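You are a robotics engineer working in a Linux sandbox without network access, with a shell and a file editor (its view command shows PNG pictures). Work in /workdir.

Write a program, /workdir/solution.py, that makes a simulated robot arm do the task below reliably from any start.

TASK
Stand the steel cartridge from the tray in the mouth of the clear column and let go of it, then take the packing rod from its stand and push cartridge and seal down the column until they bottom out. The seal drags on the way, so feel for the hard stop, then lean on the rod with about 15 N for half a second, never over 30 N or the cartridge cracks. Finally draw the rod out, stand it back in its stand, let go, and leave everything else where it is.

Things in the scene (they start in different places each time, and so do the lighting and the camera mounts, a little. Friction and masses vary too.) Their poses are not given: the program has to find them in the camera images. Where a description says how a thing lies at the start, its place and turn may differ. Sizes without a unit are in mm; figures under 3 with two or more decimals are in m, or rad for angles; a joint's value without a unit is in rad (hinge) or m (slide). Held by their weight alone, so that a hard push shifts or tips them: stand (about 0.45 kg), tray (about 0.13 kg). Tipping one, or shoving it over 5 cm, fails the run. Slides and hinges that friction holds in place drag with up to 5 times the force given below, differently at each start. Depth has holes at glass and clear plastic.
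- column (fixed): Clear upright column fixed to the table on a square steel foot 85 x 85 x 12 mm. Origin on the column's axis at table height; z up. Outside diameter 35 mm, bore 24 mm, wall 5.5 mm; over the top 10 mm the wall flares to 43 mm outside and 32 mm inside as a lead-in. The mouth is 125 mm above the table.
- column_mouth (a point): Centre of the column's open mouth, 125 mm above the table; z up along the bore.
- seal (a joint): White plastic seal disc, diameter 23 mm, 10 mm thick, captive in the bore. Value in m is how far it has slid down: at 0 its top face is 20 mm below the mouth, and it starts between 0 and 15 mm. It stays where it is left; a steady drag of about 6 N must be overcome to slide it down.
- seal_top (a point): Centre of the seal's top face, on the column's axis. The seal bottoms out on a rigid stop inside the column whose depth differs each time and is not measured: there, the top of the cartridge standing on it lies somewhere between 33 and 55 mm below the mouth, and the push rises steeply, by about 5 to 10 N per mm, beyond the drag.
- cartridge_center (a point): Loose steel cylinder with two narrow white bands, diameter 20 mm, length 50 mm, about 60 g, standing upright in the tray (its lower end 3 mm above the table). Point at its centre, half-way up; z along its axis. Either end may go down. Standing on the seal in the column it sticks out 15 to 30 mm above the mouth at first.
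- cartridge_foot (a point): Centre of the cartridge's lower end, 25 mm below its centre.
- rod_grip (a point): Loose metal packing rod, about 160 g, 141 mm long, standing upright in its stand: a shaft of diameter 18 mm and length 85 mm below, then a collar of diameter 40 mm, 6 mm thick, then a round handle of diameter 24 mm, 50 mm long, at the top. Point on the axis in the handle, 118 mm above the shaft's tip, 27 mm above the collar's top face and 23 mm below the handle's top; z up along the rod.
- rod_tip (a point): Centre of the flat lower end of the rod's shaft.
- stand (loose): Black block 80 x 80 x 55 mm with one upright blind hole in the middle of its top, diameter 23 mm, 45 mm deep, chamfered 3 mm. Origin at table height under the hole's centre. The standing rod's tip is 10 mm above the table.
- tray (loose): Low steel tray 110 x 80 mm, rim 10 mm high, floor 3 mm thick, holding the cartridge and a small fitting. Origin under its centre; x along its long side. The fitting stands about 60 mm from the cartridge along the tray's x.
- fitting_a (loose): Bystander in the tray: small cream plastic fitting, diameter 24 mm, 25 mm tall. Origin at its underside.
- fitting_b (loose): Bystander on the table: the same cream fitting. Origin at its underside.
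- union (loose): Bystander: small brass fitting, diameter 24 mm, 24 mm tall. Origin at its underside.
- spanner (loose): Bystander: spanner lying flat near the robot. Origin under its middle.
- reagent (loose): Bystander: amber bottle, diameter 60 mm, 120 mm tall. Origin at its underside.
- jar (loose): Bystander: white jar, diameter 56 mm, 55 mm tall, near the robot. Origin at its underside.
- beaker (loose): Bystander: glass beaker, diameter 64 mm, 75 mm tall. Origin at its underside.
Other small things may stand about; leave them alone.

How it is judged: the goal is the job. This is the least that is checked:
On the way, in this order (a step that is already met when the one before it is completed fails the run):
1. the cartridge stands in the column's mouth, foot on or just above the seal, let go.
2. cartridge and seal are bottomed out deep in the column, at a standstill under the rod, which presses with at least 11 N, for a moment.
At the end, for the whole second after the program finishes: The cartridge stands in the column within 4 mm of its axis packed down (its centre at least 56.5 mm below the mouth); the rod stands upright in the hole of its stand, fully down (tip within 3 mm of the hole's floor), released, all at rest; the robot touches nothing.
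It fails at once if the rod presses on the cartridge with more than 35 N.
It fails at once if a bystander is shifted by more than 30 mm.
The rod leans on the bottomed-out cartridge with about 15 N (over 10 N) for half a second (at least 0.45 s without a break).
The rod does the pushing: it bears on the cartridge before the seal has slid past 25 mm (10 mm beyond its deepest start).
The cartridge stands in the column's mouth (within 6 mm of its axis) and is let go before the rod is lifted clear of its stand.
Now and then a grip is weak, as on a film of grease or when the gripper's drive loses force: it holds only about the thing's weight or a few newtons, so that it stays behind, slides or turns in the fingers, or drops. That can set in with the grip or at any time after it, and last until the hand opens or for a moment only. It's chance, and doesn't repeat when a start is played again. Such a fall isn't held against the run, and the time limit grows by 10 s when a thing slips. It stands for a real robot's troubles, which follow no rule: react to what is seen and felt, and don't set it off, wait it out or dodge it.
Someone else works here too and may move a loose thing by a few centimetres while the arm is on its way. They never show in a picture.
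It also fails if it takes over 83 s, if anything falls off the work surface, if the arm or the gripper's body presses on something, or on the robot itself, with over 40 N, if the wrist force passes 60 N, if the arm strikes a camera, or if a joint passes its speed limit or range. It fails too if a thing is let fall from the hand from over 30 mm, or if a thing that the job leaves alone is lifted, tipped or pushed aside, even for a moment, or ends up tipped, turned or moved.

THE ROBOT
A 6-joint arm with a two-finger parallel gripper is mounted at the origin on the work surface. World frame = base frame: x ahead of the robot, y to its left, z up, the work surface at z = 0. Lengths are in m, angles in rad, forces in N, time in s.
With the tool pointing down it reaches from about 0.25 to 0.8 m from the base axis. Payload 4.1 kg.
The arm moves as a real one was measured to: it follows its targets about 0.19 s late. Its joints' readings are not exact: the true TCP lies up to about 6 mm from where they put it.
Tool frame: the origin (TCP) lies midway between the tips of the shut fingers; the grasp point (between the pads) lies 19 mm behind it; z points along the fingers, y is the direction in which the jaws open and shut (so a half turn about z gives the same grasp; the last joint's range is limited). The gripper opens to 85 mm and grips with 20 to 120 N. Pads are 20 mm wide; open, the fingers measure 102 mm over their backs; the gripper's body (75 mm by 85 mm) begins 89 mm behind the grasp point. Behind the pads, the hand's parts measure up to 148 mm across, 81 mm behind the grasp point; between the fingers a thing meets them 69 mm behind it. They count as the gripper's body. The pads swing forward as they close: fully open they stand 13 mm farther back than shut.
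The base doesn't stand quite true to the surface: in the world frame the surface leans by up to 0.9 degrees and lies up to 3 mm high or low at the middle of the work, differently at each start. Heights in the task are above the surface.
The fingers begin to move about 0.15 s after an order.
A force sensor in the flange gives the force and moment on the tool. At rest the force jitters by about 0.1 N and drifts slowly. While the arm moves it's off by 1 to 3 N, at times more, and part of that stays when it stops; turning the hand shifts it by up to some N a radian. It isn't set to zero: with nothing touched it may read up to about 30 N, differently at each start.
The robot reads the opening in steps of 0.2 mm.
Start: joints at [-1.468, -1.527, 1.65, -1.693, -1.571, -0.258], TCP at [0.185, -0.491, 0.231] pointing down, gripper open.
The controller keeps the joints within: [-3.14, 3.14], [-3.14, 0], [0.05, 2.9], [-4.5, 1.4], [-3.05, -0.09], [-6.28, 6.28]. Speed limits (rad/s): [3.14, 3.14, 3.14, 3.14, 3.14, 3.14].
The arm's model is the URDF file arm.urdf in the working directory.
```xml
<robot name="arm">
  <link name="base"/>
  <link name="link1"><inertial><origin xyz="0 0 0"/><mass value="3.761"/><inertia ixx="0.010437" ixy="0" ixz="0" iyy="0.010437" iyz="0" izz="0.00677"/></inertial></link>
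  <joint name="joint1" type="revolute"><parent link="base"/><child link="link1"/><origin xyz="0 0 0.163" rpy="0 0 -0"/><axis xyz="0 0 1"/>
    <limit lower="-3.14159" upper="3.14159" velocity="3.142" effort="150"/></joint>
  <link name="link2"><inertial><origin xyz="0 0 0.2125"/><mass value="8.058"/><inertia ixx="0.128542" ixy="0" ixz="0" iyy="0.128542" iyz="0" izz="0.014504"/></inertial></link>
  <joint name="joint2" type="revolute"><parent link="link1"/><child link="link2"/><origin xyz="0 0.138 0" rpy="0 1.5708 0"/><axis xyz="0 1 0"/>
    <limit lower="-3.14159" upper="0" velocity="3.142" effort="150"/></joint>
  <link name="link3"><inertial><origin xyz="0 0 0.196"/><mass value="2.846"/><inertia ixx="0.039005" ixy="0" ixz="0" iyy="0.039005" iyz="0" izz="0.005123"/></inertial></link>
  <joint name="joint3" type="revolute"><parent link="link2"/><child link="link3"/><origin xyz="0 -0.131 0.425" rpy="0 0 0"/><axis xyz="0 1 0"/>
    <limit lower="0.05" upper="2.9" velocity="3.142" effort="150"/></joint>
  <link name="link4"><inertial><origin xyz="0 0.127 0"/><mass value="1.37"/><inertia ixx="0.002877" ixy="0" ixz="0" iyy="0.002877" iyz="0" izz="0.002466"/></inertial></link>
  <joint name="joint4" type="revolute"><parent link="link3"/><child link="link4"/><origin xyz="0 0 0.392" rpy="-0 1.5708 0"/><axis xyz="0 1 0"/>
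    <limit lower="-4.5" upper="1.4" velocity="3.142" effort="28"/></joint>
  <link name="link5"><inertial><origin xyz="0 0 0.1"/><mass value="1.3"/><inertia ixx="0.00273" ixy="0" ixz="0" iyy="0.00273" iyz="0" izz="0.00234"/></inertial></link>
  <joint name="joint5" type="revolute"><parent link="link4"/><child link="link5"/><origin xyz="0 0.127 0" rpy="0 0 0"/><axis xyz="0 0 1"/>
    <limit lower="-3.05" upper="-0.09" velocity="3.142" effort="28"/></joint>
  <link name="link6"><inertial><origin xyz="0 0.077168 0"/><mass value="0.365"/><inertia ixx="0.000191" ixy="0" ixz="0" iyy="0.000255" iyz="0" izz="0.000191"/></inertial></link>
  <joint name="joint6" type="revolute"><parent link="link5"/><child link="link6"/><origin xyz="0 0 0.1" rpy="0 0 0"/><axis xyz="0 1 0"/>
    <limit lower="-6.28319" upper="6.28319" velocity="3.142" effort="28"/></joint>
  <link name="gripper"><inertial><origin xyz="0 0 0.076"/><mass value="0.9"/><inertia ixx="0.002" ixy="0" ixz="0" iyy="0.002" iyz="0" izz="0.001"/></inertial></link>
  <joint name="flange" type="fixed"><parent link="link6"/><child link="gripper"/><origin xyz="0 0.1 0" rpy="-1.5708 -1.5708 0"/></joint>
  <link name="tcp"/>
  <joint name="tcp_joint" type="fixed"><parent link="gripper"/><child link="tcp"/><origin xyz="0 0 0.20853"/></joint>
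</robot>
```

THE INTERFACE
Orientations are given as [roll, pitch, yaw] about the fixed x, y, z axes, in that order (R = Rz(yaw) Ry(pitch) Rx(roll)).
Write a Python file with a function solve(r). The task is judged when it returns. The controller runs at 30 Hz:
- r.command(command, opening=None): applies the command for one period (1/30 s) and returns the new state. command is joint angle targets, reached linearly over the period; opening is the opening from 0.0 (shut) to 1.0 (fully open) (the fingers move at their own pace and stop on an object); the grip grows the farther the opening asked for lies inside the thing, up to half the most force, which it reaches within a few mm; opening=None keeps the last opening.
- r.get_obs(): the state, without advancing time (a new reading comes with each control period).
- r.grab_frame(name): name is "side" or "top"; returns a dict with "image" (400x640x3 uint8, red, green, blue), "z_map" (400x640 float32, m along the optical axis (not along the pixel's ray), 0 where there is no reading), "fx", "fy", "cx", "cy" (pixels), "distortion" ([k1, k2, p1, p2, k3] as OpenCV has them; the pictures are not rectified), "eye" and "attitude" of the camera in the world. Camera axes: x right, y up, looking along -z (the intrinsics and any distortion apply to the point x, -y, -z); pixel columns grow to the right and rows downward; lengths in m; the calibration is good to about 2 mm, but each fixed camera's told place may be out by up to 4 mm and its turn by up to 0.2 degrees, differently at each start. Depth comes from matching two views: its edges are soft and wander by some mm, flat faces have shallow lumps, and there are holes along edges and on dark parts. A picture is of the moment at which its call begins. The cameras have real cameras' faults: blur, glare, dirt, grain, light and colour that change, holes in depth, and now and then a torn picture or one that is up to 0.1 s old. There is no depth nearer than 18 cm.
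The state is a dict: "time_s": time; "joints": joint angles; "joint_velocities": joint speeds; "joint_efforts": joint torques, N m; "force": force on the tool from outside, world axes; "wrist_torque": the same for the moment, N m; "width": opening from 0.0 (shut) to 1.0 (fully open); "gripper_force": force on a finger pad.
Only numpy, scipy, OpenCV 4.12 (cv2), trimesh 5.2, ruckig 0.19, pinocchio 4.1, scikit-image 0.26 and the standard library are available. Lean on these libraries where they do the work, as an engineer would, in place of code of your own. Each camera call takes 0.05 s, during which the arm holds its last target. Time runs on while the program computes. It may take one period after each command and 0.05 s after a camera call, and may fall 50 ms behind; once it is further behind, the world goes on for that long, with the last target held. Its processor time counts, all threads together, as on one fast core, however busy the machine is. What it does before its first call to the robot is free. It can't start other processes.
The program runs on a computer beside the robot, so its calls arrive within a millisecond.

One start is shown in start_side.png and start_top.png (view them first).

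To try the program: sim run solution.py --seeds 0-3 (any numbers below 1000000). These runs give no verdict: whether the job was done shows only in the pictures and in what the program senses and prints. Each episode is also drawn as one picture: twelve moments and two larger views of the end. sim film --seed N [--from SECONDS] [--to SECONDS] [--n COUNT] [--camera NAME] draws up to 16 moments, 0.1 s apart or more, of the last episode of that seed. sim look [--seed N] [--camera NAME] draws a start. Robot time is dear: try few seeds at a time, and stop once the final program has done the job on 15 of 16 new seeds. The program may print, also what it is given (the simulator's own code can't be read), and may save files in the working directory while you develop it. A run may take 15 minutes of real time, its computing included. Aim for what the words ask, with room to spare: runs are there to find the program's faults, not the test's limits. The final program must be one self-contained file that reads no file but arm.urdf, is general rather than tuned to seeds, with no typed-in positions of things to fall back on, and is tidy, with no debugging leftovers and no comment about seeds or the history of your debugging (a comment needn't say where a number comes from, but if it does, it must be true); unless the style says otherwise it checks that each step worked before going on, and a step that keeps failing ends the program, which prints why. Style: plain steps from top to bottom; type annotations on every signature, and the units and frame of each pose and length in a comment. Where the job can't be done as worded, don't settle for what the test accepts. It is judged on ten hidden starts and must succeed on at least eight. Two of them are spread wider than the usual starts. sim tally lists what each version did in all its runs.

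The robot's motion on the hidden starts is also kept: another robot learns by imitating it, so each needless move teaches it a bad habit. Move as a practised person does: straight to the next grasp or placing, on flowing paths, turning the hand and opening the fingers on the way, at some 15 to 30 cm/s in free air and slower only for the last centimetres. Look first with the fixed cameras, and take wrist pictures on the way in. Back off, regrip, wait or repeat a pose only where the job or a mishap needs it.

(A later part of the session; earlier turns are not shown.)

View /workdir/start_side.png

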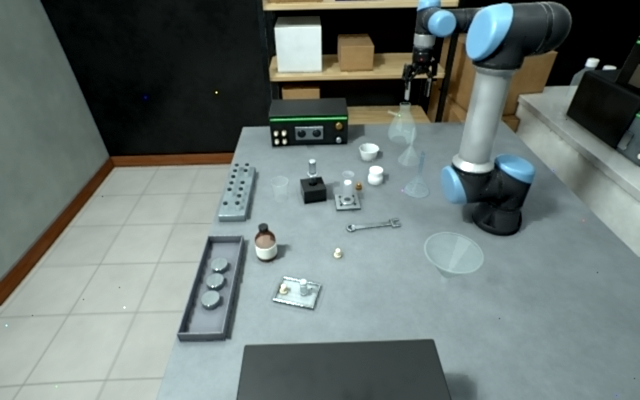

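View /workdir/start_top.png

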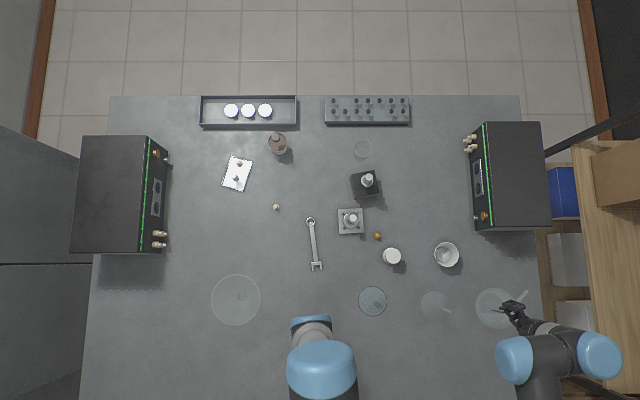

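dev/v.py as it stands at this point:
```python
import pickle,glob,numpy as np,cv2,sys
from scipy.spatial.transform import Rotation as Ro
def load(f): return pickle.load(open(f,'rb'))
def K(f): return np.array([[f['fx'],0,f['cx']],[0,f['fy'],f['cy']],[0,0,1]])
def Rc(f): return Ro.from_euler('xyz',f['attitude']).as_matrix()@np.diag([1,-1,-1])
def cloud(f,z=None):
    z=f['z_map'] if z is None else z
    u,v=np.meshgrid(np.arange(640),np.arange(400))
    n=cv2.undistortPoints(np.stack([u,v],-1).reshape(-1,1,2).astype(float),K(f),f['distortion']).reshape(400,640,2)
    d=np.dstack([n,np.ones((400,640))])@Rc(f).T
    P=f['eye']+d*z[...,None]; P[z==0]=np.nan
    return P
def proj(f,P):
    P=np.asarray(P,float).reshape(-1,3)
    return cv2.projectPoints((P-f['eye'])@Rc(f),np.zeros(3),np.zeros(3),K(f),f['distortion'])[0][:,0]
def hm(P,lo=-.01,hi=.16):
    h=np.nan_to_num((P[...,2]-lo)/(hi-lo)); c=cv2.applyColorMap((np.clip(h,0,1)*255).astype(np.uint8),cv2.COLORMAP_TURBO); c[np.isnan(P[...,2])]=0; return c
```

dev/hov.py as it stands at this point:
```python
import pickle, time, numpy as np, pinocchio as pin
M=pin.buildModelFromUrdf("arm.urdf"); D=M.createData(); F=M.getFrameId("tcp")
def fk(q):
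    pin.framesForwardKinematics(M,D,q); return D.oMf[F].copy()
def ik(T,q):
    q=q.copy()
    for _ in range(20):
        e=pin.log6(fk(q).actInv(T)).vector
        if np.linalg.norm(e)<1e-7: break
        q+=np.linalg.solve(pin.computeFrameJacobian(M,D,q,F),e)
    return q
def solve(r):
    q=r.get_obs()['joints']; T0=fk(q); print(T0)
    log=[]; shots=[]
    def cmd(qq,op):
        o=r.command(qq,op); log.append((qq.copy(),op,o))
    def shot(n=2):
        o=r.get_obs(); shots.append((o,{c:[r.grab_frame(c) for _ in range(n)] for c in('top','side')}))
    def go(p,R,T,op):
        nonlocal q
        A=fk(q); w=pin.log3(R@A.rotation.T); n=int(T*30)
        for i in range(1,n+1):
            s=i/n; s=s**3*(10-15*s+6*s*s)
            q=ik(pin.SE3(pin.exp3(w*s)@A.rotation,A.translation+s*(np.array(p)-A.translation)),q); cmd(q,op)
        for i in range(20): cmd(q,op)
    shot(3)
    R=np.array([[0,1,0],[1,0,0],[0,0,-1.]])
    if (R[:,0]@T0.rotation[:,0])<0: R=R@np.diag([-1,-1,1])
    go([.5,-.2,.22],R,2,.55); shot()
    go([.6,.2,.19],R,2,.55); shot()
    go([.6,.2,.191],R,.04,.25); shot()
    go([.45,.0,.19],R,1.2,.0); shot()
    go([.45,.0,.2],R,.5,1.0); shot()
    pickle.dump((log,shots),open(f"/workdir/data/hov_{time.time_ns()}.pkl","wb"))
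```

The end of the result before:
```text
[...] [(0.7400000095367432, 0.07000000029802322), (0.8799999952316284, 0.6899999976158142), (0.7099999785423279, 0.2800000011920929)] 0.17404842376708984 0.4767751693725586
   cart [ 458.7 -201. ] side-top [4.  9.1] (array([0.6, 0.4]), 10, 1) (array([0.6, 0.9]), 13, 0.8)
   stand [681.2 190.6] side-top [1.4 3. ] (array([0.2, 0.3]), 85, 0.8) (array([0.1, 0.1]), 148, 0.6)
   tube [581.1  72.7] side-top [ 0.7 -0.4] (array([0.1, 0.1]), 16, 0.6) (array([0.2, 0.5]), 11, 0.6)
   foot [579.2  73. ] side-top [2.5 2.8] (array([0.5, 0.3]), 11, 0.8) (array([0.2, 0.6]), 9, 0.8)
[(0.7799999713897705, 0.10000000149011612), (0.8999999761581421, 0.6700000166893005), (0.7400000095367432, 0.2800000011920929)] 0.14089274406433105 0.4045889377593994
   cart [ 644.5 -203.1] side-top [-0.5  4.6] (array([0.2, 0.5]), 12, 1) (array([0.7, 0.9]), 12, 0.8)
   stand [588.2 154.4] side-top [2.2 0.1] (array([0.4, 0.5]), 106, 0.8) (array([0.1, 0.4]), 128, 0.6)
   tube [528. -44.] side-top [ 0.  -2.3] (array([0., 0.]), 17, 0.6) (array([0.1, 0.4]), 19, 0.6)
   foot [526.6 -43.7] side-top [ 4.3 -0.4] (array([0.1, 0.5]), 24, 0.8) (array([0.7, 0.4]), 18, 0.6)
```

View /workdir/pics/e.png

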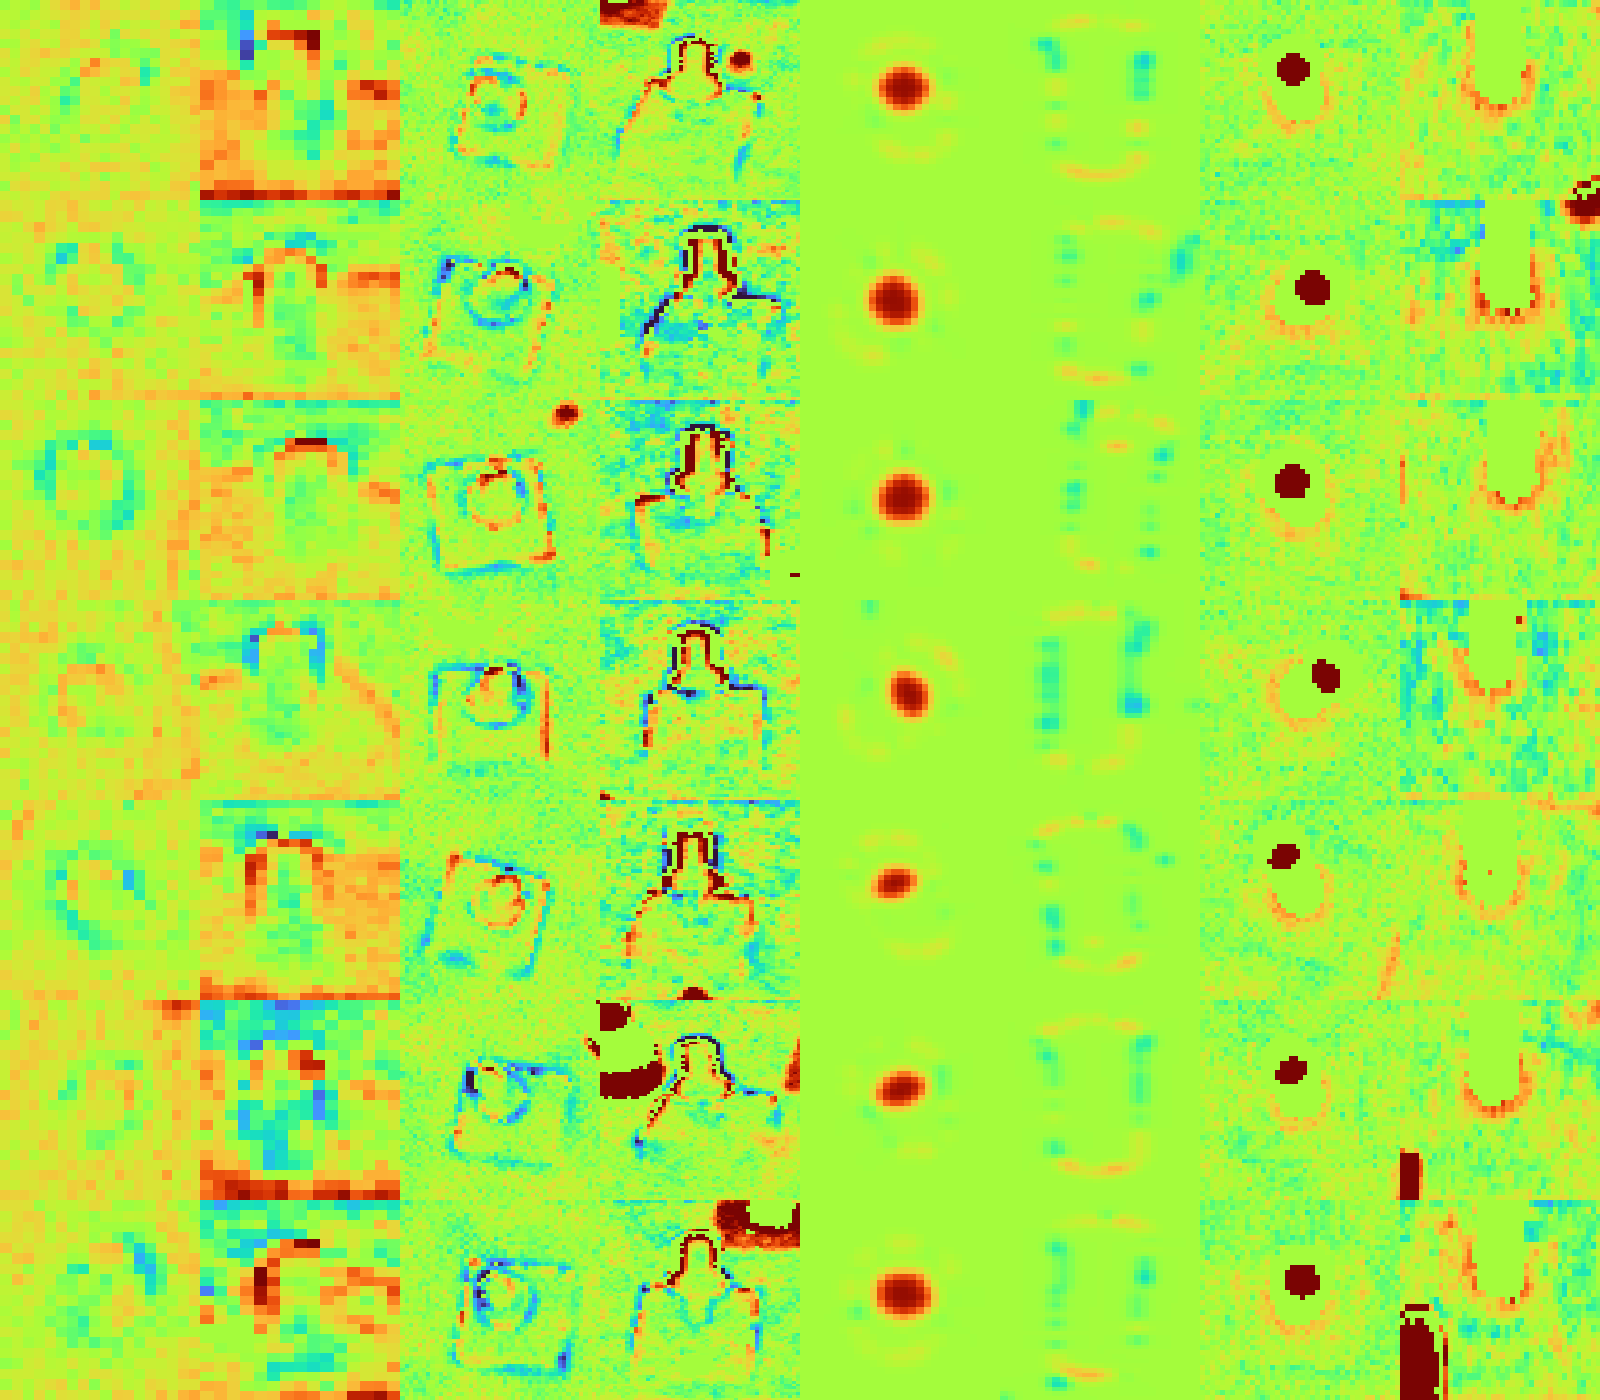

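```bash
cd /workdir; cat > solution.py <<'E'
"""Pack a cartridge into a clear column with a rod, using two fixed depth cameras and the wrist force sensor."""
from __future__ import annotations

from collections import deque
from dataclasses import dataclass
from typing import Any, Callable

import cv2
import numpy as np
import pinocchio as pin
import ruckig
from scipy.optimize import least_squares

cv2.setNumThreads(1)
Array = np.ndarray
Window = tuple[slice, slice]
Solid = tuple[str, float, float, float]

UP = np.array([0.0, 0.0, 1.0])
MIDDLE = np.array([0.5, 0.0, 0.0])
CARTRIDGE = [("round", 0.010, 0.003, 0.053)]
STAND = [("square", 0.040, 0.0, 0.055)]
ROD = [("round", 0.009, 0.055, 0.095), ("round", 0.020, 0.095, 0.101), ("round", 0.012, 0.101, 0.151)]
FOOT = [("square", 0.0425, 0.0, 0.012)]
MOUTH = 0.125
CLEAR = 0.175
TICK = 1 / 30
GRID = 0.002
GRID_X, GRID_Y = np.arange(0.2, 0.9, GRID), np.arange(-0.52, 0.52, GRID)


class Failure(Exception):
    pass


def levelled(plane):
    rotation = pin.Quaternion.FromTwoVectors(UP, np.array([-plane[0], -plane[1], 1.0])).matrix()
    return pin.SE3(rotation, MIDDLE + plane[2] * UP - rotation @ MIDDLE)


def merged(frames):
    stack = np.stack([frame["z_map"] for frame in frames])
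    count = (stack > 0).sum(0, dtype=np.float32)
    return np.where(2 * count >= len(stack), stack.sum(0) / np.maximum(count, 1), 0)


def between(values, low, high):
    return (values > low) & (values < high)


class Camera:
    def __init__(self, r, name):
        self.r, self.name = r, name
        frames = [r.grab_frame(name) for _ in range(3)]
        frame, self.first = frames[0], merged(frames)
        self.matrix = np.array([[frame["fx"], 0, frame["cx"]], [0, frame["fy"], frame["cy"]], [0, 0, 1]])
        self.distortion = np.asarray(frame["distortion"], float)
        rows, columns = self.first.shape
        pixels = np.mgrid[:rows, :columns][::-1].reshape(2, -1).T.astype(np.float32)
        rays = np.c_[cv2.undistortPoints(pixels[:, None], self.matrix, self.distortion)[:, 0], np.ones(len(pixels))]
        rotation = pin.rpy.rpyToMatrix(np.asarray(frame["attitude"], float)) @ np.diag([1.0, -1.0, -1.0])
        points = frame["eye"] + rays[::3] @ rotation.T * self.first.reshape(-1, 1)[::3] - MIDDLE
        points = points[(abs(points) < [0.3, 0.45, 0.03]).all(1)]
        design, keep = np.c_[points[:, :2], np.ones(len(points))], np.ones(len(points), bool)
        for tolerance in (0.012, 0.006, 0.004, 0.004):
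            self.plane = np.linalg.lstsq(design[keep], points[keep, 2], rcond=None)[0]
            keep = abs(points[:, 2] - design @ self.plane) < tolerance
        pose = levelled(self.plane).actInv(pin.SE3(rotation, np.asarray(frame["eye"], float)))
        self.eye, self.rotation = pose.translation.copy(), pose.rotation.copy()
        self.rays = (rays @ self.rotation.T).reshape(rows, columns, 3).astype(np.float32)

    def grab(self, count):
        return merged([self.r.grab_frame(self.name) for _ in range(count)])

    def project(self, points):
        local = (points - self.eye) @ self.rotation
        return cv2.projectPoints(local, np.zeros(3), np.zeros(3), self.matrix, self.distortion)[0][:, 0]

    def points(self, depth, window=np.s_[:, :]):
        return self.eye + self.rays[window] * np.where(depth[window] > 0, depth[window], np.nan)[..., None]

    def window(self, xy, reach, low, high):
        corners = [[xy[0] + a, xy[1] + b, z] for a in (-reach, reach) for b in (-reach, reach) for z in (low, high)]
        pixels, size = self.project(np.array(corners)), np.array(self.first.shape[::-1])
        first = np.clip(pixels.min(0), 0, size - 4).astype(int)
        last = np.clip(pixels.max(0) + 2, first + 4, size).astype(int)
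        return np.s_[first[1]:last[1], first[0]:last[0]]

    def plan_view(self, image, z):
        corner = np.array([GRID_X[0], GRID_Y[0], z]) - self.eye
        to_ray = self.rotation.T @ np.c_[[0, GRID, 0], [GRID, 0, 0], corner]
        maps = cv2.initUndistortRectifyMap(self.matrix, self.distortion, np.linalg.inv(to_ray), np.eye(3),
                                           (len(GRID_Y), len(GRID_X)), cv2.CV_32FC1)
        return cv2.remap(image.astype(np.float32), *maps, cv2.INTER_NEAREST)

    def render(self, rays, solids, place):
        ex, ey, ez = (float(value) for value in self.eye - [place[0], place[1], 0])
        dx, dy, dz = rays
        depth = -ez / dz
        for shape, half, low, high in solids:
            near, far = (high - ez) / dz, (low - ez) / dz
            if shape == "round":
                flat = dx * dx + dy * dy
                square = (half * half - (ex * dy - ey * dx) ** 2 / flat) / flat
                spans = [(-(ex * dx + ey * dy) / flat, np.sign(square) * np.sqrt(abs(square)))]
            else:
                c, s = float(np.cos(place[2])), float(np.sin(place[2]))
                slopes = [(c * dx + s * dy + 1e-9, c * ex + s * ey), (c * dy - s * dx + 1e-9, c * ey - s * ex)]
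                spans = [(-start / slope, half / abs(slope)) for slope, start in slopes]
            for middle, spread in spans:
                near, far = np.maximum(near, middle - spread), np.minimum(far, middle + spread)
            depth = np.where(near < far, np.minimum(depth, near), depth)
        return depth

    def fit(self, depth, solids, guess):
        window = self.window(guess, solids[0][1] * 1.2 + 0.012, 0.0, solids[-1][3])
        seen = depth[window]
        fine = 3 if seen.size < 1500 else 2
        rays = cv2.resize(self.rays[window], None, fx=fine, fy=fine).transpose(2, 0, 1).copy()
        steps = np.array([0.001, 0.001, 0.03])[:len(guess)]

        def misfit(place):
            model = cv2.resize(self.render(rays, solids, place), seen.shape[::-1], interpolation=cv2.INTER_AREA)
            return np.where(seen > 0, cv2.GaussianBlur(model, (0, 0), 0.85) - seen, 0).ravel().astype(float)

        def slopes(place):
            return np.stack([(misfit(place + d) - misfit(place - d)) / (2 * d.sum()) for d in np.diag(steps)], 1)

        return least_squares(misfit, guess, slopes, loss="cauchy", f_scale=0.008, x_scale=steps,
                             max_nfev=8, xtol=1e-4, ftol=3e-3).x

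    def search(self, depth, solids, guess):
        half, high = solids[0][1], solids[0][3]
        inner, outer = (self.window(guess, half * 1.2 + margin, 0.0, high) for margin in (0.012, 0.08))
        rays = self.rays[inner].transpose(2, 0, 1)
        template = between(self.eye[2] + rays[2] * self.render(rays, solids, guess), 0.032, high + 0.01)
        seen = between(self.points(depth, outer)[..., 2], 0.032, high + 0.01)
        scores = cv2.matchTemplate(seen.astype(np.float32), template.astype(np.float32), cv2.TM_CCOEFF_NORMED)
        _, score, _, (column, row) = cv2.minMaxLoc(scores)
        centre = np.argwhere(template).mean(0).round().astype(int)
        was, now = self.rays[inner][tuple(centre)], self.rays[outer][tuple(centre + [row, column])]
        place = guess.copy()
        place[:2] += (now[:2] / now[2] - was[:2] / was[2]) * (0.045 - self.eye[2])
        return place, score

    def sees_past(self, depth, points):
        pixels = np.clip(self.project(points).round().astype(int), 0, np.array(depth.shape[::-1]) - 1)
        return depth[pixels[:, 1], pixels[:, 0]] > (points - self.eye) @ self.rotation[:, 2] + 0.005


def share(mask, inner, outer):
    cells = int(outer / GRID)
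    radius = np.hypot(*np.mgrid[-cells:cells + 1, -cells:cells + 1]) * GRID
    ring = ((radius >= inner) & (radius <= outer)).astype(np.float32)
    return cv2.filter2D(mask.astype(np.float32), -1, ring / ring.sum())


def best_place(score, least, name):
    _, best, _, (column, row) = cv2.minMaxLoc(cv2.GaussianBlur(score, (0, 0), 1.5))
    print(name, best)
    if best < least:
        raise Failure(f"cannot find the {name}")
    return np.array([GRID_X[row], GRID_Y[column]])


def square_place(level, xy):
    near = np.hypot(GRID_X[:, None] - xy[0], GRID_Y - xy[1])
    rows, columns = np.nonzero(level & between(near, 0.04, 0.056))
    angles = np.arctan2(GRID_Y[columns] - xy[1], GRID_X[rows] - xy[0])
    return np.r_[xy, np.angle(-np.exp(4j * angles).sum()) / 4]


class Scene:
    def __init__(self, r):
        self.top, self.side = top, side = Camera(r, "top"), Camera(r, "side")
        self.table = levelled((top.plane + side.plane) / 2)
        heights = top.points(top.first)[..., 2]
        low, high = top.plan_view(heights, 0.012), top.plan_view(heights, 0.054)
        foot, block = between(low, 0.007, 0.018), between(high, 0.047, 0.063)
        column = best_place(share(foot, 0.026, 0.041) * share(~(high < 0.07), 0, 0.015), 0.3, "column")
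        stand = best_place(share(block, 0.02, 0.038) * share(~(high > 0.045), 0.058, 0.066) ** 2, 0.35, "stand")
        cartridge = best_place(share(between(high, 0.036, 0.062), 0, 0.007) * share(high < 0.02, 0.024, 0.034) ** 3
                               * (1 + share(between(low, 0.0015, 0.013), 0.018, 0.034)) / 2, 0.4, "cartridge")
        self.column = top.fit(top.first, FOOT, square_place(foot, column))
        self.stand = top.fit(top.first, STAND + ROD, square_place(block, stand))
        self.cartridge = top.fit(top.first, CARTRIDGE, cartridge)
        things = [(FOOT, self.column), (STAND + ROD, self.stand), (CARTRIDGE, self.cartridge)]
        gaps = [(place - side.fit(side.first, solids, place))[:2] for solids, place in things]
        side.eye[:2] += np.median(gaps, axis=0)
        points = top.points(top.first, top.window(self.column, 0.02, 0.09, 0.105)).reshape(-1, 3)
        seal = points[(np.hypot(*(points[:, :2] - self.column[:2]).T) < 0.012) & between(points[:, 2], 0.08, 0.115), 2]
        self.seal = float(np.clip(np.median(seal), 0.09, 0.105)) if len(seal) > 3 else 0.105
        print("scene", self.column, self.stand, self.cartridge, "seal", self.seal, len(seal), "gaps", np.round(np.array(gaps) * 1e3, 1).tolist())

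    def look_again(self, depth, solids, place):
        guess, score = self.side.search(depth, solids, place)
        found = self.side.fit(depth, solids, guess)
        print("  again", round(score, 2), np.round((found - place) * 1e3, 1))
        return found if score > 0.5 and np.linalg.norm((found - place)[:2]) > 0.007 else place

    def hand_error(self, depth, tcp):
        points = self.side.points(depth, self.side.window(tcp, 0.05, tcp[2] + 0.14, tcp[2] + 0.28)).reshape(-1, 3) - tcp
        points = points[(np.hypot(*points[:, :2].T) < 0.052) & between(points[:, 2], 0.14, 0.28), :2]
        fit = least_squares(lambda xy: np.hypot(*(points - xy).T) - 0.0362, np.zeros(2), loss="cauchy", f_scale=0.003)
        return fit.x

    def wrist_error(self, depth, tcp):
        points = self.top.points(depth, self.top.window(tcp, 0.02, tcp[2] + 0.35, tcp[2] + 0.37)).reshape(-1, 3) - tcp
        return float(np.median(points[np.hypot(*points[:, :2].T) < 0.02, 2])) - 0.3595

    def free_yaw(self, tcp, yaw):
        shell = [(x, y * s, z) for x in (-0.025, 0, 0.025) for s in (-1, 1) for y, z in
                 [(0.035, 0.01), (0.05, 0.01), (0.05, 0.03), (0.065, 0.045), (0.05, 0.06), (0.065, 0.06), (0.08, 0.06),
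                  (0.06, 0.08), (0.075, 0.08), (0.09, 0.08), (0.07, 0.1), (0.09, 0.1)]]
        costs = {}
        for turn in np.radians(np.arange(-90, 91, 15)):
            points = tcp + np.array(shell) @ pin.rpy.rpyToMatrix(0, 0, yaw + turn).T
            free = self.top.sees_past(self.top.first, points) | self.side.sees_past(self.side.first, points)
            costs[yaw + turn] = np.sum(~free) + abs(turn)
        return min(costs, key=costs.get)


def pointing_down(position, yaw):
    return pin.SE3(pin.rpy.rpyToMatrix(np.pi, 0, yaw), np.asarray(position, float))


@dataclass
class Stroke:
    shift: Array
    turn: Array
    profile: ruckig.Trajectory
    time: float = 0.0
    done: float = 0.0


class Arm:
    def __init__(self, r, model, table):
        self.r, self.model, self.data, self.base = r, model, model.createData(), table.copy()
        self.frame = model.getFrameId("tcp")
        self.state = r.get_obs()
        self.joints = np.array(self.state["joints"])
        self.target = self.pose()
        self.goal = self.target.copy()
        self.strokes = []
        self.opening = 0.085
        self.forces = deque([self.state["force"]], maxlen=6)
        self.held = 0.0

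    def forward(self, joints):
        pin.framesForwardKinematics(self.model, self.data, joints)
        return self.base.actInv(self.data.oMf[self.frame])

    def pose(self):
        return self.forward(np.array(self.r.get_obs()["joints"]))

    def recalibrate(self, error):
        self.base.translation -= self.base.rotation @ error
        self.target.translation += error
        self.goal.translation += error

    def width(self):
        return self.state["width"] * 0.085

    def step(self):
        for stroke in self.strokes:
            stroke.time = min(stroke.time + TICK, stroke.profile.duration)
            part = stroke.profile.at_time(stroke.time)[0][0] - stroke.done
            stroke.done += part
            self.target.translation += part * stroke.shift
            self.target.rotation = pin.exp3(part * stroke.turn) @ self.target.rotation
        self.strokes = [stroke for stroke in self.strokes if stroke.time < stroke.profile.duration]
        for _ in range(3):
            error = pin.log6(self.forward(self.joints).actInv(self.target)).vector
            self.joints = self.joints + np.linalg.solve(pin.computeFrameJacobian(self.model, self.data, self.joints, self.frame), error)
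        self.state = self.r.command(self.joints, self.opening / 0.085)
        self.forces.append(self.state["force"])
        if self.held and self.width() < self.held - 0.006:
            raise Failure("dropped")

    def wait(self, seconds):
        for _ in range(round(seconds / TICK)):
            self.step()

    def move(self, goal, speed=0.28, overlap=0.0):
        shift, turn = goal.translation - self.goal.translation, pin.log3(goal.rotation @ self.goal.rotation.T)
        length = max(np.linalg.norm(shift), 0.2 * np.linalg.norm(turn), 1e-4)
        plan, profile = ruckig.InputParameter(1), ruckig.Trajectory(1)
        plan.target_position = [1.0]
        plan.max_velocity, plan.max_acceleration, plan.max_jerk = [speed / length], [0.8 / length], [4.0 / length]
        ruckig.Ruckig(1).calculate(plan, profile)
        self.strokes.append(Stroke(shift, turn, profile))
        self.goal = goal.copy()
        while any(stroke.profile.duration - stroke.time > overlap for stroke in self.strokes):
            self.step()

    def move_to_height(self, z, speed=0.22, overlap=0.0):
        self.move(pin.SE3(self.goal.rotation, np.r_[self.goal.translation[:2], z]), speed, overlap)

    def nudge(self, shift):
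        self.target.translation += shift
        self.goal.translation += shift
        self.step()

    def tare(self):
        self.zero = np.mean(self.forces, axis=0)

    def force(self, count=2):
        return np.mean(list(self.forces)[-count:], axis=0) - self.zero

    def give_way(self):
        side = self.force()[:2]
        size = np.linalg.norm(side)
        return np.r_[side / max(size, 1e-6) * min(max(size - 1.5, 0) * 0.002, 0.012), 0.0]

    def halt(self):
        self.strokes = []
        self.target.translation[2] = self.pose().translation[2]
        self.goal = self.target.copy()

    def lower(self, z, speed, limit):
        while self.target.translation[2] > z + 1e-6:
            push = self.force()[2]
            if push > limit:
                self.halt()
                return True
            self.nudge(self.give_way() * TICK - UP * min(speed * TICK, self.target.translation[2] - z))
        return False

    def grip(self, size):
        self.opening = 0.0
        self.wait(0.3)
        for _ in range(30):
            before = self.width()
            self.step()
            if before - self.width() < 0.0003:
                break
        self.wait(0.1)
        print("  grip", self.width(), self.state["gripper_force"])
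        if abs(self.width() - size) > 0.004:
            raise Failure("missed")
        self.held = self.width()

    def release(self):
        self.held, self.opening = 0.0, 0.05
        self.wait(0.35)


def calibrate(arm, scene):
    arm.wait(0.1)
    top = scene.top.grab(1)
    dz = scene.wrist_error(top, arm.pose().translation)
    tcp = arm.pose().translation
    depth = scene.side.grab(2)
    error = np.r_[scene.hand_error(depth, tcp), dz]
    print("  t", round(arm.r.get_obs()["time_s"], 2), "hand", np.round(error * 1e3, 1))
    arm.recalibrate(error)
    return depth


def solve(r):
    model = pin.buildModelFromUrdf("arm.urdf")
    try:
        scene = Scene(r)
        arm = Arm(r, model, scene.table)
        yaw0 = -np.pi / 2
        yaw = scene.free_yaw(np.r_[scene.cartridge, 0.039], yaw0)
        print("yaw", yaw - yaw0)
        arm.opening = 0.055
        arm.move(pointing_down(np.r_[scene.cartridge, 0.19], yaw), overlap=0.5)
        arm.move_to_height(0.085)
        scene.cartridge = scene.look_again(calibrate(arm, scene), CARTRIDGE, scene.cartridge)
        arm.move(pointing_down(np.r_[scene.cartridge, 0.085], yaw), overlap=0.3)
        arm.move_to_height(0.039, 0.12)
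        arm.grip(0.02)
        arm.move_to_height(CLEAR + 0.036, overlap=0.5)
        arm.move(pointing_down(np.r_[scene.column[:2], CLEAR + 0.036], yaw), overlap=0.4)
        arm.move_to_height(MOUTH + 0.048)
        calibrate(arm, scene)
        arm.move(pointing_down(np.r_[scene.column[:2], MOUTH + 0.042], yaw))
        arm.tare()
        hit = arm.lower(scene.seal + 0.036 + 0.004, 0.025, 4) or arm.lower(scene.seal + 0.036 - 0.01, 0.008, 2.5)
        at = arm.pose().translation
        print("set", r.get_obs()["time_s"], hit, np.round((at - np.r_[scene.column[:2], scene.seal + 0.036]) * 1e3, 1))
        arm.release()
        arm.move_to_height(0.185, overlap=0.35)
        arm.opening = 0.06
        arm.move(pointing_down(np.r_[scene.stand[:2], 0.185], yaw0))
        scene.stand = scene.look_again(calibrate(arm, scene), STAND + ROD, scene.stand)
        arm.move(pointing_down(np.r_[scene.stand[:2], 0.185], yaw0), overlap=0.3)
        arm.move_to_height(0.11, 0.15)
        arm.grip(0.024)
        arm.move_to_height(CLEAR + 0.1, overlap=0.45)
        arm.move(pointing_down(np.r_[scene.column[:2], CLEAR + 0.1], yaw0), overlap=0.3)
        arm.move_to_height(scene.seal + 0.05 + 0.112)
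        calibrate(arm, scene)
        arm.move(pointing_down(np.r_[scene.column[:2], scene.seal + 0.05 + 0.106], yaw0))
        arm.tare()
        print("push", r.get_obs()["time_s"])
        arm.lower(MOUTH - 0.026 + 0.1, 0.02, 20)
        drag = arm.force(6)[2]
        hit = arm.lower(MOUTH - 0.07 + 0.1, 0.005, drag + 4)
        print("stop", r.get_obs()["time_s"], drag, hit, np.round((arm.pose().translation - np.r_[scene.column[:2], MOUTH + 0.1]) * 1e3, 1))
        for _ in range(45):
            arm.nudge((arm.give_way() + UP * (arm.force()[2] - 15) * 0.00025) * TICK)
        arm.move_to_height(0.255, overlap=0.3)
        arm.move(pointing_down(np.r_[scene.stand[:2], 0.255], yaw0), overlap=0.5)
        arm.move_to_height(0.17)
        scene.stand = scene.look_again(calibrate(arm, scene), STAND, scene.stand)
        arm.move(pointing_down(np.r_[scene.stand[:2], 0.163], yaw0))
        arm.tare()
        hit = arm.lower(0.14, 0.02, 4) or arm.lower(0.116, 0.04, 4) or arm.lower(0.1, 0.008, 3)
        print("back", r.get_obs()["time_s"], hit, np.round((arm.pose().translation - np.r_[scene.stand[:2], 0.11]) * 1e3, 1))
        arm.release()
        arm.move_to_height(0.19)
        arm.wait(0.2)
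    except Failure as why:
        print("Stopped:", why)
E
cat > dev/mk.sh <<'E'
#!/bin/bash
# builds dev/run.py = solution + recorder
cd /workdir; cp solution.py dev/run.py; cat dev/${1:-rec}.py >> dev/run.py
E
cat > dev/rec.py <<'E'


import pickle as _pk, time as _t
class _Rec:
    def __init__(s,r): s.r=r; s.log=[]; s.frames=[]
    def command(s,q,opening=None):
        o=s.r.command(q,opening); s.log.append((np.array(q),opening,o)); return o
    def get_obs(s): return s.r.get_obs()
    def grab_frame(s,n):
        o=s.r.get_obs(); f=s.r.grab_frame(n); s.frames.append((n,o,f)); return f
_solve=solve
def solve(r):
    R=_Rec(r)
    try: _solve(R)
    finally:
        tag=f"{int(R.frames[0][2]['eye'][0]*1e6)}"; print('LOG',tag,'end',round(r.get_obs()['time_s'],1))
        _pk.dump((R.log,R.frames),open(f"/workdir/data/run_{tag}.pkl","wb"))
E
chmod +x dev/mk.sh; dev/mk.sh; time sim run dev/run.py --seeds 0-3
```

```text
seed 0: ran (7.17 s, 0.12 s of it while the program computed)
  peaks (forces smoothed over 0.04 s; joint_speed as a share of its limit): {'wrist_N': 6.11, 'joint_speed': 0.25}
  printed:
    column 0.7640901207923889
    stand 0.7258327603340149
    cartridge 0.7701349854469299
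    scene [ 0.49303388  0.06772211 -0.2859938 ] [ 0.54304687 -0.09948556  0.12175676] [0.60496667 0.16782746] seal 0.105 39 gaps [[5.5, 3.3], [5.3, 1.0], [4.3, 0.4]]
    yaw 0.0
      t 4.51 hand [4.7 0.9 1.2]
      again 0.95 [ 0.6 -0.7]
      grip 0.015242271662763467 61.1884236743208
    Stopped: missed
    LOG 333326 end 5.9
seed 1: ran (7.58 s, 0.33 s of it while the program computed)
  peaks (forces smoothed over 0.04 s; joint_speed as a share of its limit): {'wrist_N': 7.77, 'joint_speed': 0.31}
  printed:
    column 0.7389082312583923
    stand 0.7206618189811707
    cartridge 0.8528472781181335
    scene [ 0.47451934 -0.24301343  0.27731453] [ 0.66188459 -0.08286635 -0.06717867] [0.4448987  0.29897826] seal 0.09313886810860428 33 gaps [[-3.7, 7.9], [-3.2, 7.1], [-3.8, 7.0]]
    yaw 0.0
      t 4.88 hand [-2.9  6.4  2.4]
      again 0.82 [0. 0.]
      grip 0.01499642857142857 60.791496198798995
    Stopped: missed
    LOG 333386 end 6.3
seed 2: ran (6.5 s, 0.28 s of it while the program computed)
  peaks (forces smoothed over 0.04 s; joint_speed as a share of its limit): {'wrist_N': 5.7, 'joint_speed': 0.23}
  printed:
    column 0.7374571561813354
    stand 0.7065094709396362
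    cartridge 0.7732760310173035
    scene [ 0.60599072  0.04153597 -0.16133678] [ 0.5523368   0.26190215 -0.30484149] [ 0.654479   -0.20286534] seal 0.10453662162916211 37 gaps [[-1.2, -1.6], [-2.2, -1.4], [0.1, -0.2]]
    yaw 0.0
      t 3.83 hand [ 5.8 -0.1  1.5]
      again 0.8 [-0.5 -2.4]
      grip 0.01499642857142857 60.828004628419876
    Stopped: missed
    LOG 324378 end 5.2
seed 3: ran (7.32 s, 0.33 s of it while the program computed)
  peaks (forces smoothed over 0.04 s; joint_speed as a share of its limit): {'wrist_N': 6.19, 'joint_speed': 0.25}
  printed:
    column 0.7836322784423828
    stand 0.7072272896766663
    cartridge 0.7910873889923096
    scene [ 0.46080227 -0.13607291  0.03978945] [ 0.67408701 -0.13973472 -0.20491751] [0.62344547 0.1395719 ] seal 0.10032627695366281 39 gaps [[0.4, -5.6], [2.2, -5.3], [1.3, -5.6]]
    yaw 0.0
      t 4.65 hand [ 1.3 -2.4  4.1]
      again 0.93 [-0.4 -0.1]
      grip 0.01499642857142857 61.01628736476414
    Stopped: missed
    LOG 322454 end 6.0
seed 0 drawn, picture: /workdir/pics/film_11_0.png
seed 1 drawn, picture: /workdir/pics/film_11_1.png
seed 2 drawn, picture: /workdir/pics/film_11_2.png
seed 3 drawn, picture: /workdir/pics/film_11_3.png
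4 run

real	0m44.311s
user	0m0.085s
sys	0m0.026s
```

```bash
cd /workdir; cat > dev/lg.py <<'E'
import sys,os; sys.path.insert(0,'/workdir/dev'); os.chdir('/workdir')
from v import *; from hov import fk
np.set_printoptions(precision=1,suppress=True,linewidth=200,floatmode='fixed')
log,fr=load(f'data/run_{sys.argv[1]}.pkl'); a,b=float(sys.argv[2]),float(sys.argv[3]); st=int(sys.argv[4]) if len(sys.argv)>4 else 1
L=[x for x in log if a<=x[2]['time_s']<=b]; f0=L[0][2]['force']; m0=L[0][2]['wrist_torque']
for q,op,o in L[::st]: print(f"{o['time_s']:.2f}",fk(q).translation*1e3,fk(o['joints']).translation*1e3,f"op {op*85:.0f} w {o['width']*85:.1f} g {o['gripper_force']:.1f}",o['force']-f0,(o['wrist_torque']-m0)*100)
E
python dev/lg.py 324378 4.2 6; sim film --seed 2 --from 4 --to 5.2 --n 4
```

View /workdir/pics/film_11_2.png

```text
4.20 [ 648.3 -203.5   66.1] [ 650.8 -203.7   79.0] op 55 w 55.1 g 0.0 [0.0 0.0 0.0] [0.0 0.0 0.0]
4.23 [ 648.3 -203.5   62.2] [ 650.2 -203.7   77.2] op 55 w 55.1 g 0.0 [ 0.2  0.0 -0.2] [-2.5  0.3  1.0]
4.27 [ 648.4 -203.4   58.2] [ 649.8 -203.7   74.9] op 55 w 55.1 g 0.0 [ 1.7 -0.2 -0.9] [-2.6  0.2  2.4]
4.30 [ 648.4 -203.4   54.2] [ 649.4 -203.7   72.2] op 55 w 55.1 g 0.0 [ 1.5 -0.4 -0.9] [-2.2 -0.9  2.7]
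4.33 [ 648.4 -203.3   50.3] [ 649.2 -203.6   69.1] op 55 w 55.1 g 0.0 [ 2.1 -0.2 -1.2] [-3.0 -1.2  1.8]
4.37 [ 648.4 -203.3   46.6] [ 649.0 -203.6   65.8] op 55 w 55.1 g 0.0 [ 0.6 -0.3 -0.8] [-1.9 -0.2  1.2]
4.40 [ 648.5 -203.2   43.2] [ 648.9 -203.5   62.3] op 55 w 55.1 g 0.0 [ 1.1  0.1 -1.2] [-2.4  0.2  1.9]
4.43 [ 648.5 -203.2   40.4] [ 648.8 -203.5   58.7] op 55 w 55.1 g 0.0 [ 0.4  0.1 -1.1] [-2.4 -1.9  0.1]
4.47 [ 648.5 -203.2   38.3] [ 648.7 -203.4   55.1] op 55 w 55.1 g 0.0 [ 0.4  0.6 -1.4] [-3.0 -0.7  2.1]
4.50 [ 648.5 -203.2   36.8] [ 648.6 -203.4   51.6] op 55 w 55.1 g 0.0 [-0.3  1.3 -0.8] [-2.5 -3.9  1.1]
4.53 [ 648.5 -203.2   36.0] [ 648.6 -203.3   48.3] op 55 w 55.1 g 0.0 [-0.3 -0.1 -0.6] [-2.6 -1.2  1.3]
4.57 [ 648.5 -203.2   35.6] [ 648.5 -203.2   45.4] op 55 w 55.1 g 0.0 [ 1.4  0.3 -1.5] [-3.6 -0.5  1.5]
4.60 [ 648.5 -203.2   35.4] [ 648.5 -203.2   43.0] op 55 w 55.1 g 0.0 [ 1.1 -0.3 -1.6] [-3.0 -3.0  2.9]
4.63 [ 648.5 -203.2   35.4] [ 648.4 -203.2   41.0] op 55 w 55.1 g 0.0 [ 0.9 -0.3 -1.5] [-2.5 -2.1  2.2]
4.67 [ 648.5 -203.2   35.4] [ 648.5 -203.2   39.5] op 0 w 55.1 g 0.0 [ 1.0 -0.3 -1.3] [-2.2 -3.0  1.6]
4.70 [ 648.5 -203.2   35.4] [ 648.4 -203.2   38.3] op 0 w 55.1 g 0.0 [ 0.8 -0.9 -1.2] [-3.4 -1.3  1.2]
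4.73 [ 648.5 -203.2   35.4] [ 648.4 -203.1   37.4] op 0 w 55.1 g 0.0 [ 1.6 -0.2 -0.9] [-2.5 -1.7  2.6]
4.77 [ 648.5 -203.2   35.4] [ 648.4 -203.1   36.8] op 0 w 55.1 g 0.0 [ 1.2  0.1 -1.7] [-2.4 -1.9  1.5]
4.80 [ 648.5 -203.2   35.4] [ 648.4 -203.1   36.4] op 0 w 53.6 g 0.0 [ 1.4 -0.2 -1.6] [-2.5 -2.1  1.4]
4.83 [ 648.5 -203.2   35.4] [ 648.5 -203.1   36.1] op 0 w 49.2 g 0.0 [ 1.7 -0.1 -1.5] [-2.9 -3.0  1.7]
4.87 [ 648.5 -203.2   35.4] [ 648.5 -203.1   35.9] op 0 w 44.3 g 0.0 [ 1.4 -0.3 -1.6] [-2.7 -2.2  1.0]
4.90 [ 648.5 -203.2   35.4] [ 648.5 -203.2   35.7] op 0 w 39.1 g 0.0 [ 1.2 -0.3 -1.7] [-3.0 -3.5  1.8]
4.93 [ 648.5 -203.2   35.4] [ 648.5 -203.1   35.6] op 0 w 34.2 g 0.0 [ 1.4 -0.5 -1.3] [-2.2 -2.2  2.2]
4.97 [ 648.5 -203.2   35.4] [ 648.5 -203.2   35.5] op 0 w 29.3 g 0.0 [ 1.5 -0.4 -1.3] [-2.4 -2.9  1.2]
5.00 [ 648.5 -203.2   35.4] [ 648.5 -203.2   35.5] op 0 w 24.3 g 0.0 [ 1.1  0.2 -1.5] [1.0 1.2 2.2]
5.03 [ 648.5 -203.2   35.4] [ 648.5 -203.2   35.5] op 0 w 19.2 g 4.1 [-1.0 -0.1  0.9] [-4.4 42.6  1.5]
5.07 [ 648.5 -203.2   35.4] [ 648.7 -203.3   35.8] op 0 w 15.2 g 57.3 [-0.7 -0.2  6.8] [16.8 48.5  2.7]
5.10 [ 648.5 -203.2   35.4] [ 648.7 -203.3   35.9] op 0 w 15.0 g 60.8 [ 0.9 -0.3  3.1] [ 3.0 14.4  2.2]
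5.13 [ 648.5 -203.2   35.4] [ 648.7 -203.3   35.9] op 0 w 15.0 g 60.8 [ 0.6 -0.2  3.1] [ 4.1 16.4  1.8]
5.17 [ 648.5 -203.2   35.4] [ 648.7 -203.3   35.9] op 0 w 15.0 g 60.8 [ 0.6 -0.4  3.1] [ 4.8 17.9  2.5]
5.20 [ 648.5 -203.2   35.4] [ 648.7 -203.3   35.9] op 0 w 15.0 g 60.8 [0.6 0.3 3.0] [ 4.3 16.4  1.7]
picture: /workdir/pics/part_0_2.png
```

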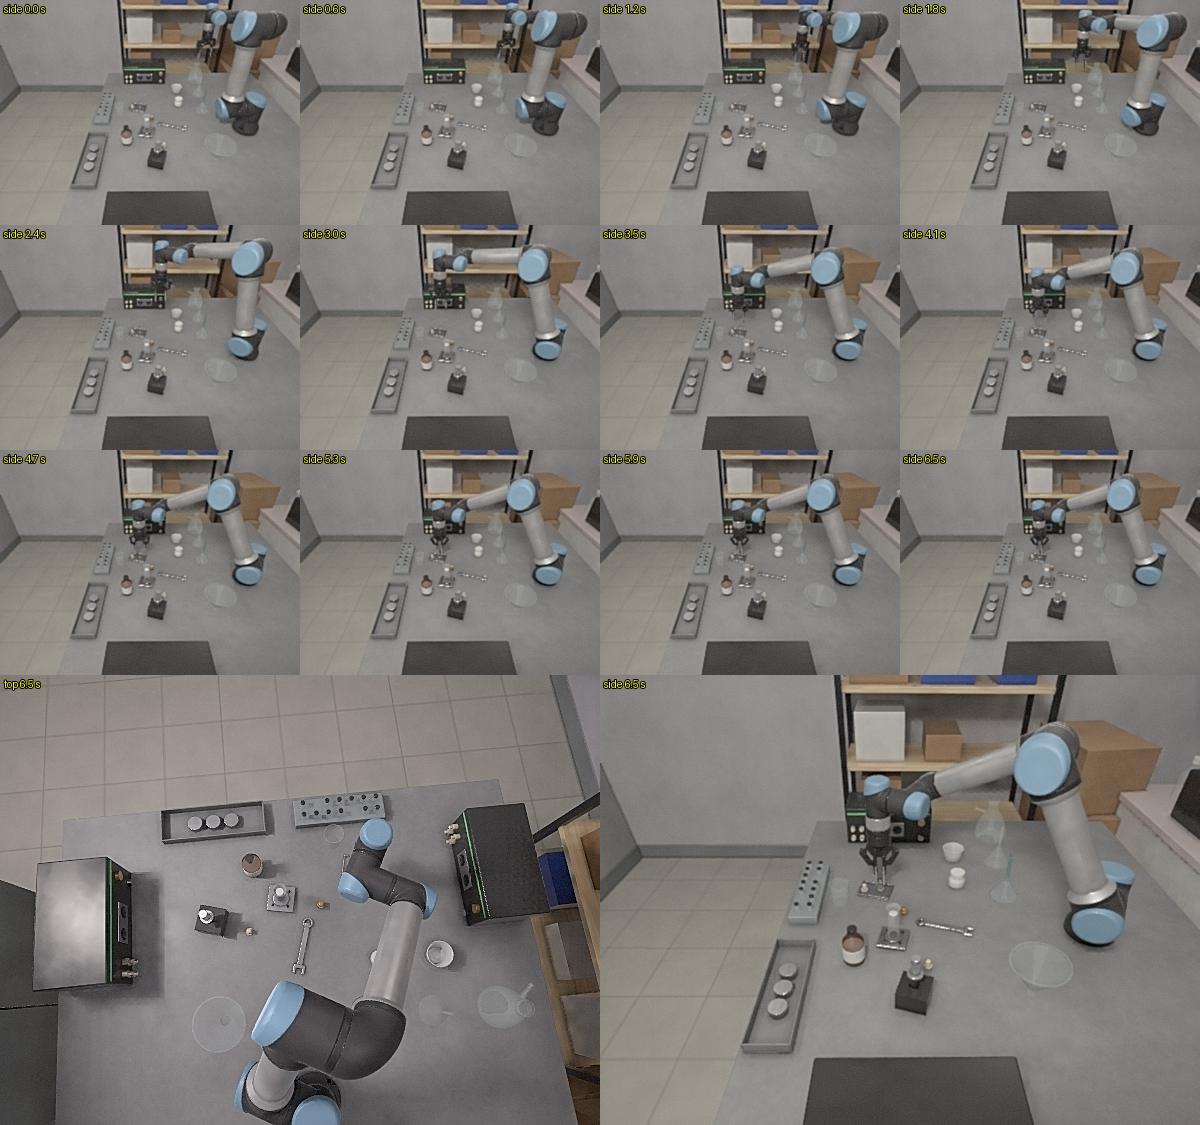

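```bash
cd /workdir; sed -i 's/if abs(self.width() - size) > 0.004:/if abs(self.width() + 0.003 - size) > 0.006:/' solution.py; dev/mk.sh; time sim run dev/run.py --seeds 0-3
```

```text
seed 0: ran (34.0 s, 0.22 s of it while the program computed)
  peaks (forces smoothed over 0.04 s; joint_speed as a share of its limit): {'wrist_N': 17.76, 'joint_speed': 0.25}
  printed:
    column 0.7640901207923889
    stand 0.7258327603340149
    cartridge 0.7701349854469299
    scene [ 0.49303388  0.06772211 -0.2859938 ] [ 0.54304687 -0.09948556  0.12175676] [0.60496667 0.16782746] seal 0.105 39 gaps [[5.5, 3.3], [5.3, 1.0], [4.3, 0.4]]
    yaw 0.0
      t 4.6 hand [4.5 0.9 1.1]
      again 0.87 [0.2 0.3]
      grip 0.015242271662763467 61.15064469049685
      t 8.38 hand [ 0.7 -0.8  0.7]
    set 9.5833 True [ 0.9 -0.3 11. ]
      t 11.67 hand [ 0.   0.2 -1. ]
      again 0.91 [-0.5  0.2 -0.2]
      grip 0.021388348946135827 59.8075910353964
      t 15.52 hand [ 0.7 -0.2  0.7]
    push 15.9167
    stop 24.3833 12.459058843110476 True [  0.6   0.1 -50.8]
      t 28.33 hand [-1.4  0.4  0. ]
      again 0.91 [-0.  -1.6 15.4]
    back 31.3 True [ 0.  -0.   1.1]
    LOG 333326 end 32.7
seed 1: ran (34.43 s, 0.22 s of it while the program computed)
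  peaks (forces smoothed over 0.04 s; joint_speed as a share of its limit): {'wrist_N': 16.04, 'joint_speed': 0.31}
  printed:
    column 0.7389082312583923
    stand 0.7206618189811707
    cartridge 0.8528472781181335
    scene [ 0.47451934 -0.24301343  0.27731453] [ 0.66188459 -0.08286635 -0.06717867] [0.4448987  0.29897826] seal 0.09313886810860428 33 gaps [[-3.7, 7.9], [-3.2, 7.1], [-3.8, 7.0]]
    yaw 0.0
      t 4.77 hand [-2.8  6.2  2.5]
      again 0.85 [0.4 0.1]
      grip 0.01499642857142857 60.80360415915493
      t 9.98 hand [-0.5 -1.3 -1.6]
    set 11.1167 True [ 0.4 -0.6 22.8]
      t 13.43 hand [-0.4  0.5 -1.4]
      again 0.91 [-0.2 -0.  -3.2]
      grip 0.021388348946135827 60.004571909084916
      t 17.65 hand [ 0.8 -0.2  1.1]
    push 18.05
    stop 24.6833 9.999126546413715 True [  0.4  -0.4 -44.6]
      t 28.83 hand [-1.1  0.  -0.1]
      again 0.92 [0.5 0.3 5.9]
    back 31.7333 True [-0.1  0.   1.4]
    LOG 333386 end 33.1
seed 2: ran (32.3 s, 0.18 s of it while the program computed)
  peaks (forces smoothed over 0.04 s; joint_speed as a share of its limit): {'wrist_N': 16.46, 'joint_speed': 0.23}
  printed:
    column 0.7374571561813354
    stand 0.7065094709396362
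    cartridge 0.7732760310173035
    scene [ 0.60599072  0.04153597 -0.16133678] [ 0.5523368   0.26190215 -0.30484149] [ 0.654479   -0.20286534] seal 0.10453662162916211 37 gaps [[-0.9, -0.6], [-2.4, -1.1], [0.0, 0.0]]
    yaw 0.0
      t 3.68 hand [5.8 0.8 1.2]
      again 0.85 [-1.2 -2.3]
      grip 0.01499642857142857 60.794366570189595
      t 7.83 hand [-0.   0.2  0.2]
    set 9.8333 True [ 1.7  0.6 -0.2]
      t 12.15 hand [-0.7  0.9 -0.4]
      again 0.94 [ 1.7  1.1 33. ]
      grip 0.021388348946135827 59.96290935203433
      t 16.17 hand [ 0.5 -0.7 -0.1]
    push 16.5333
    stop 22.5667 11.579234953447159 True [  0.1  -0.  -38.5]
      t 26.62 hand [-0.2  0.2  1. ]
      again 0.89 [ 2.   1.1 20.4]
    back 29.55 True [ 0.1 -0.   1.2]
    LOG 324378 end 30.9
seed 3: ran (15.85 s, 0.2 s of it while the program computed)
  peaks (forces smoothed over 0.04 s; joint_speed as a share of its limit): {'wrist_N': 6.51, 'joint_speed': 0.26}
  printed:
    column 0.7836322784423828
    stand 0.7072272896766663
    cartridge 0.7910873889923096
    scene [ 0.46080227 -0.13607291  0.03978945] [ 0.67408701 -0.13973472 -0.20491751] [0.62344547 0.1395719 ] seal 0.10032627695366281 39 gaps [[0.4, -5.6], [2.2, -5.3], [1.3, -5.6]]
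    yaw 0.0
      t 4.52 hand [ 1.4 -2.4  4.2]
      again 0.93 [ 0.4 -1.1]
      grip 0.01499642857142857 61.04111378236212
      t 8.9 hand [-0.3  0.4  2. ]
    set 10.1667 True [ 0.6 -0.4 13.8]
      t 12.42 hand [-1.4  0.4 -1.7]
      again 0.93 [-0.5 -0.  21.1]
      grip 0.021388348946135827 60.06729657299729
    Stopped: dropped
    LOG 322454 end 14.6
seed 0 drawn, picture: /workdir/pics/film_15_0.png
seed 1 drawn, picture: /workdir/pics/film_15_1.png
seed 2 drawn, picture: /workdir/pics/film_15_2.png
seed 3 drawn, picture: /workdir/pics/film_15_3.png
4 run

real	2m27.410s
user	0m0.050s
sys	0m0.016s
```

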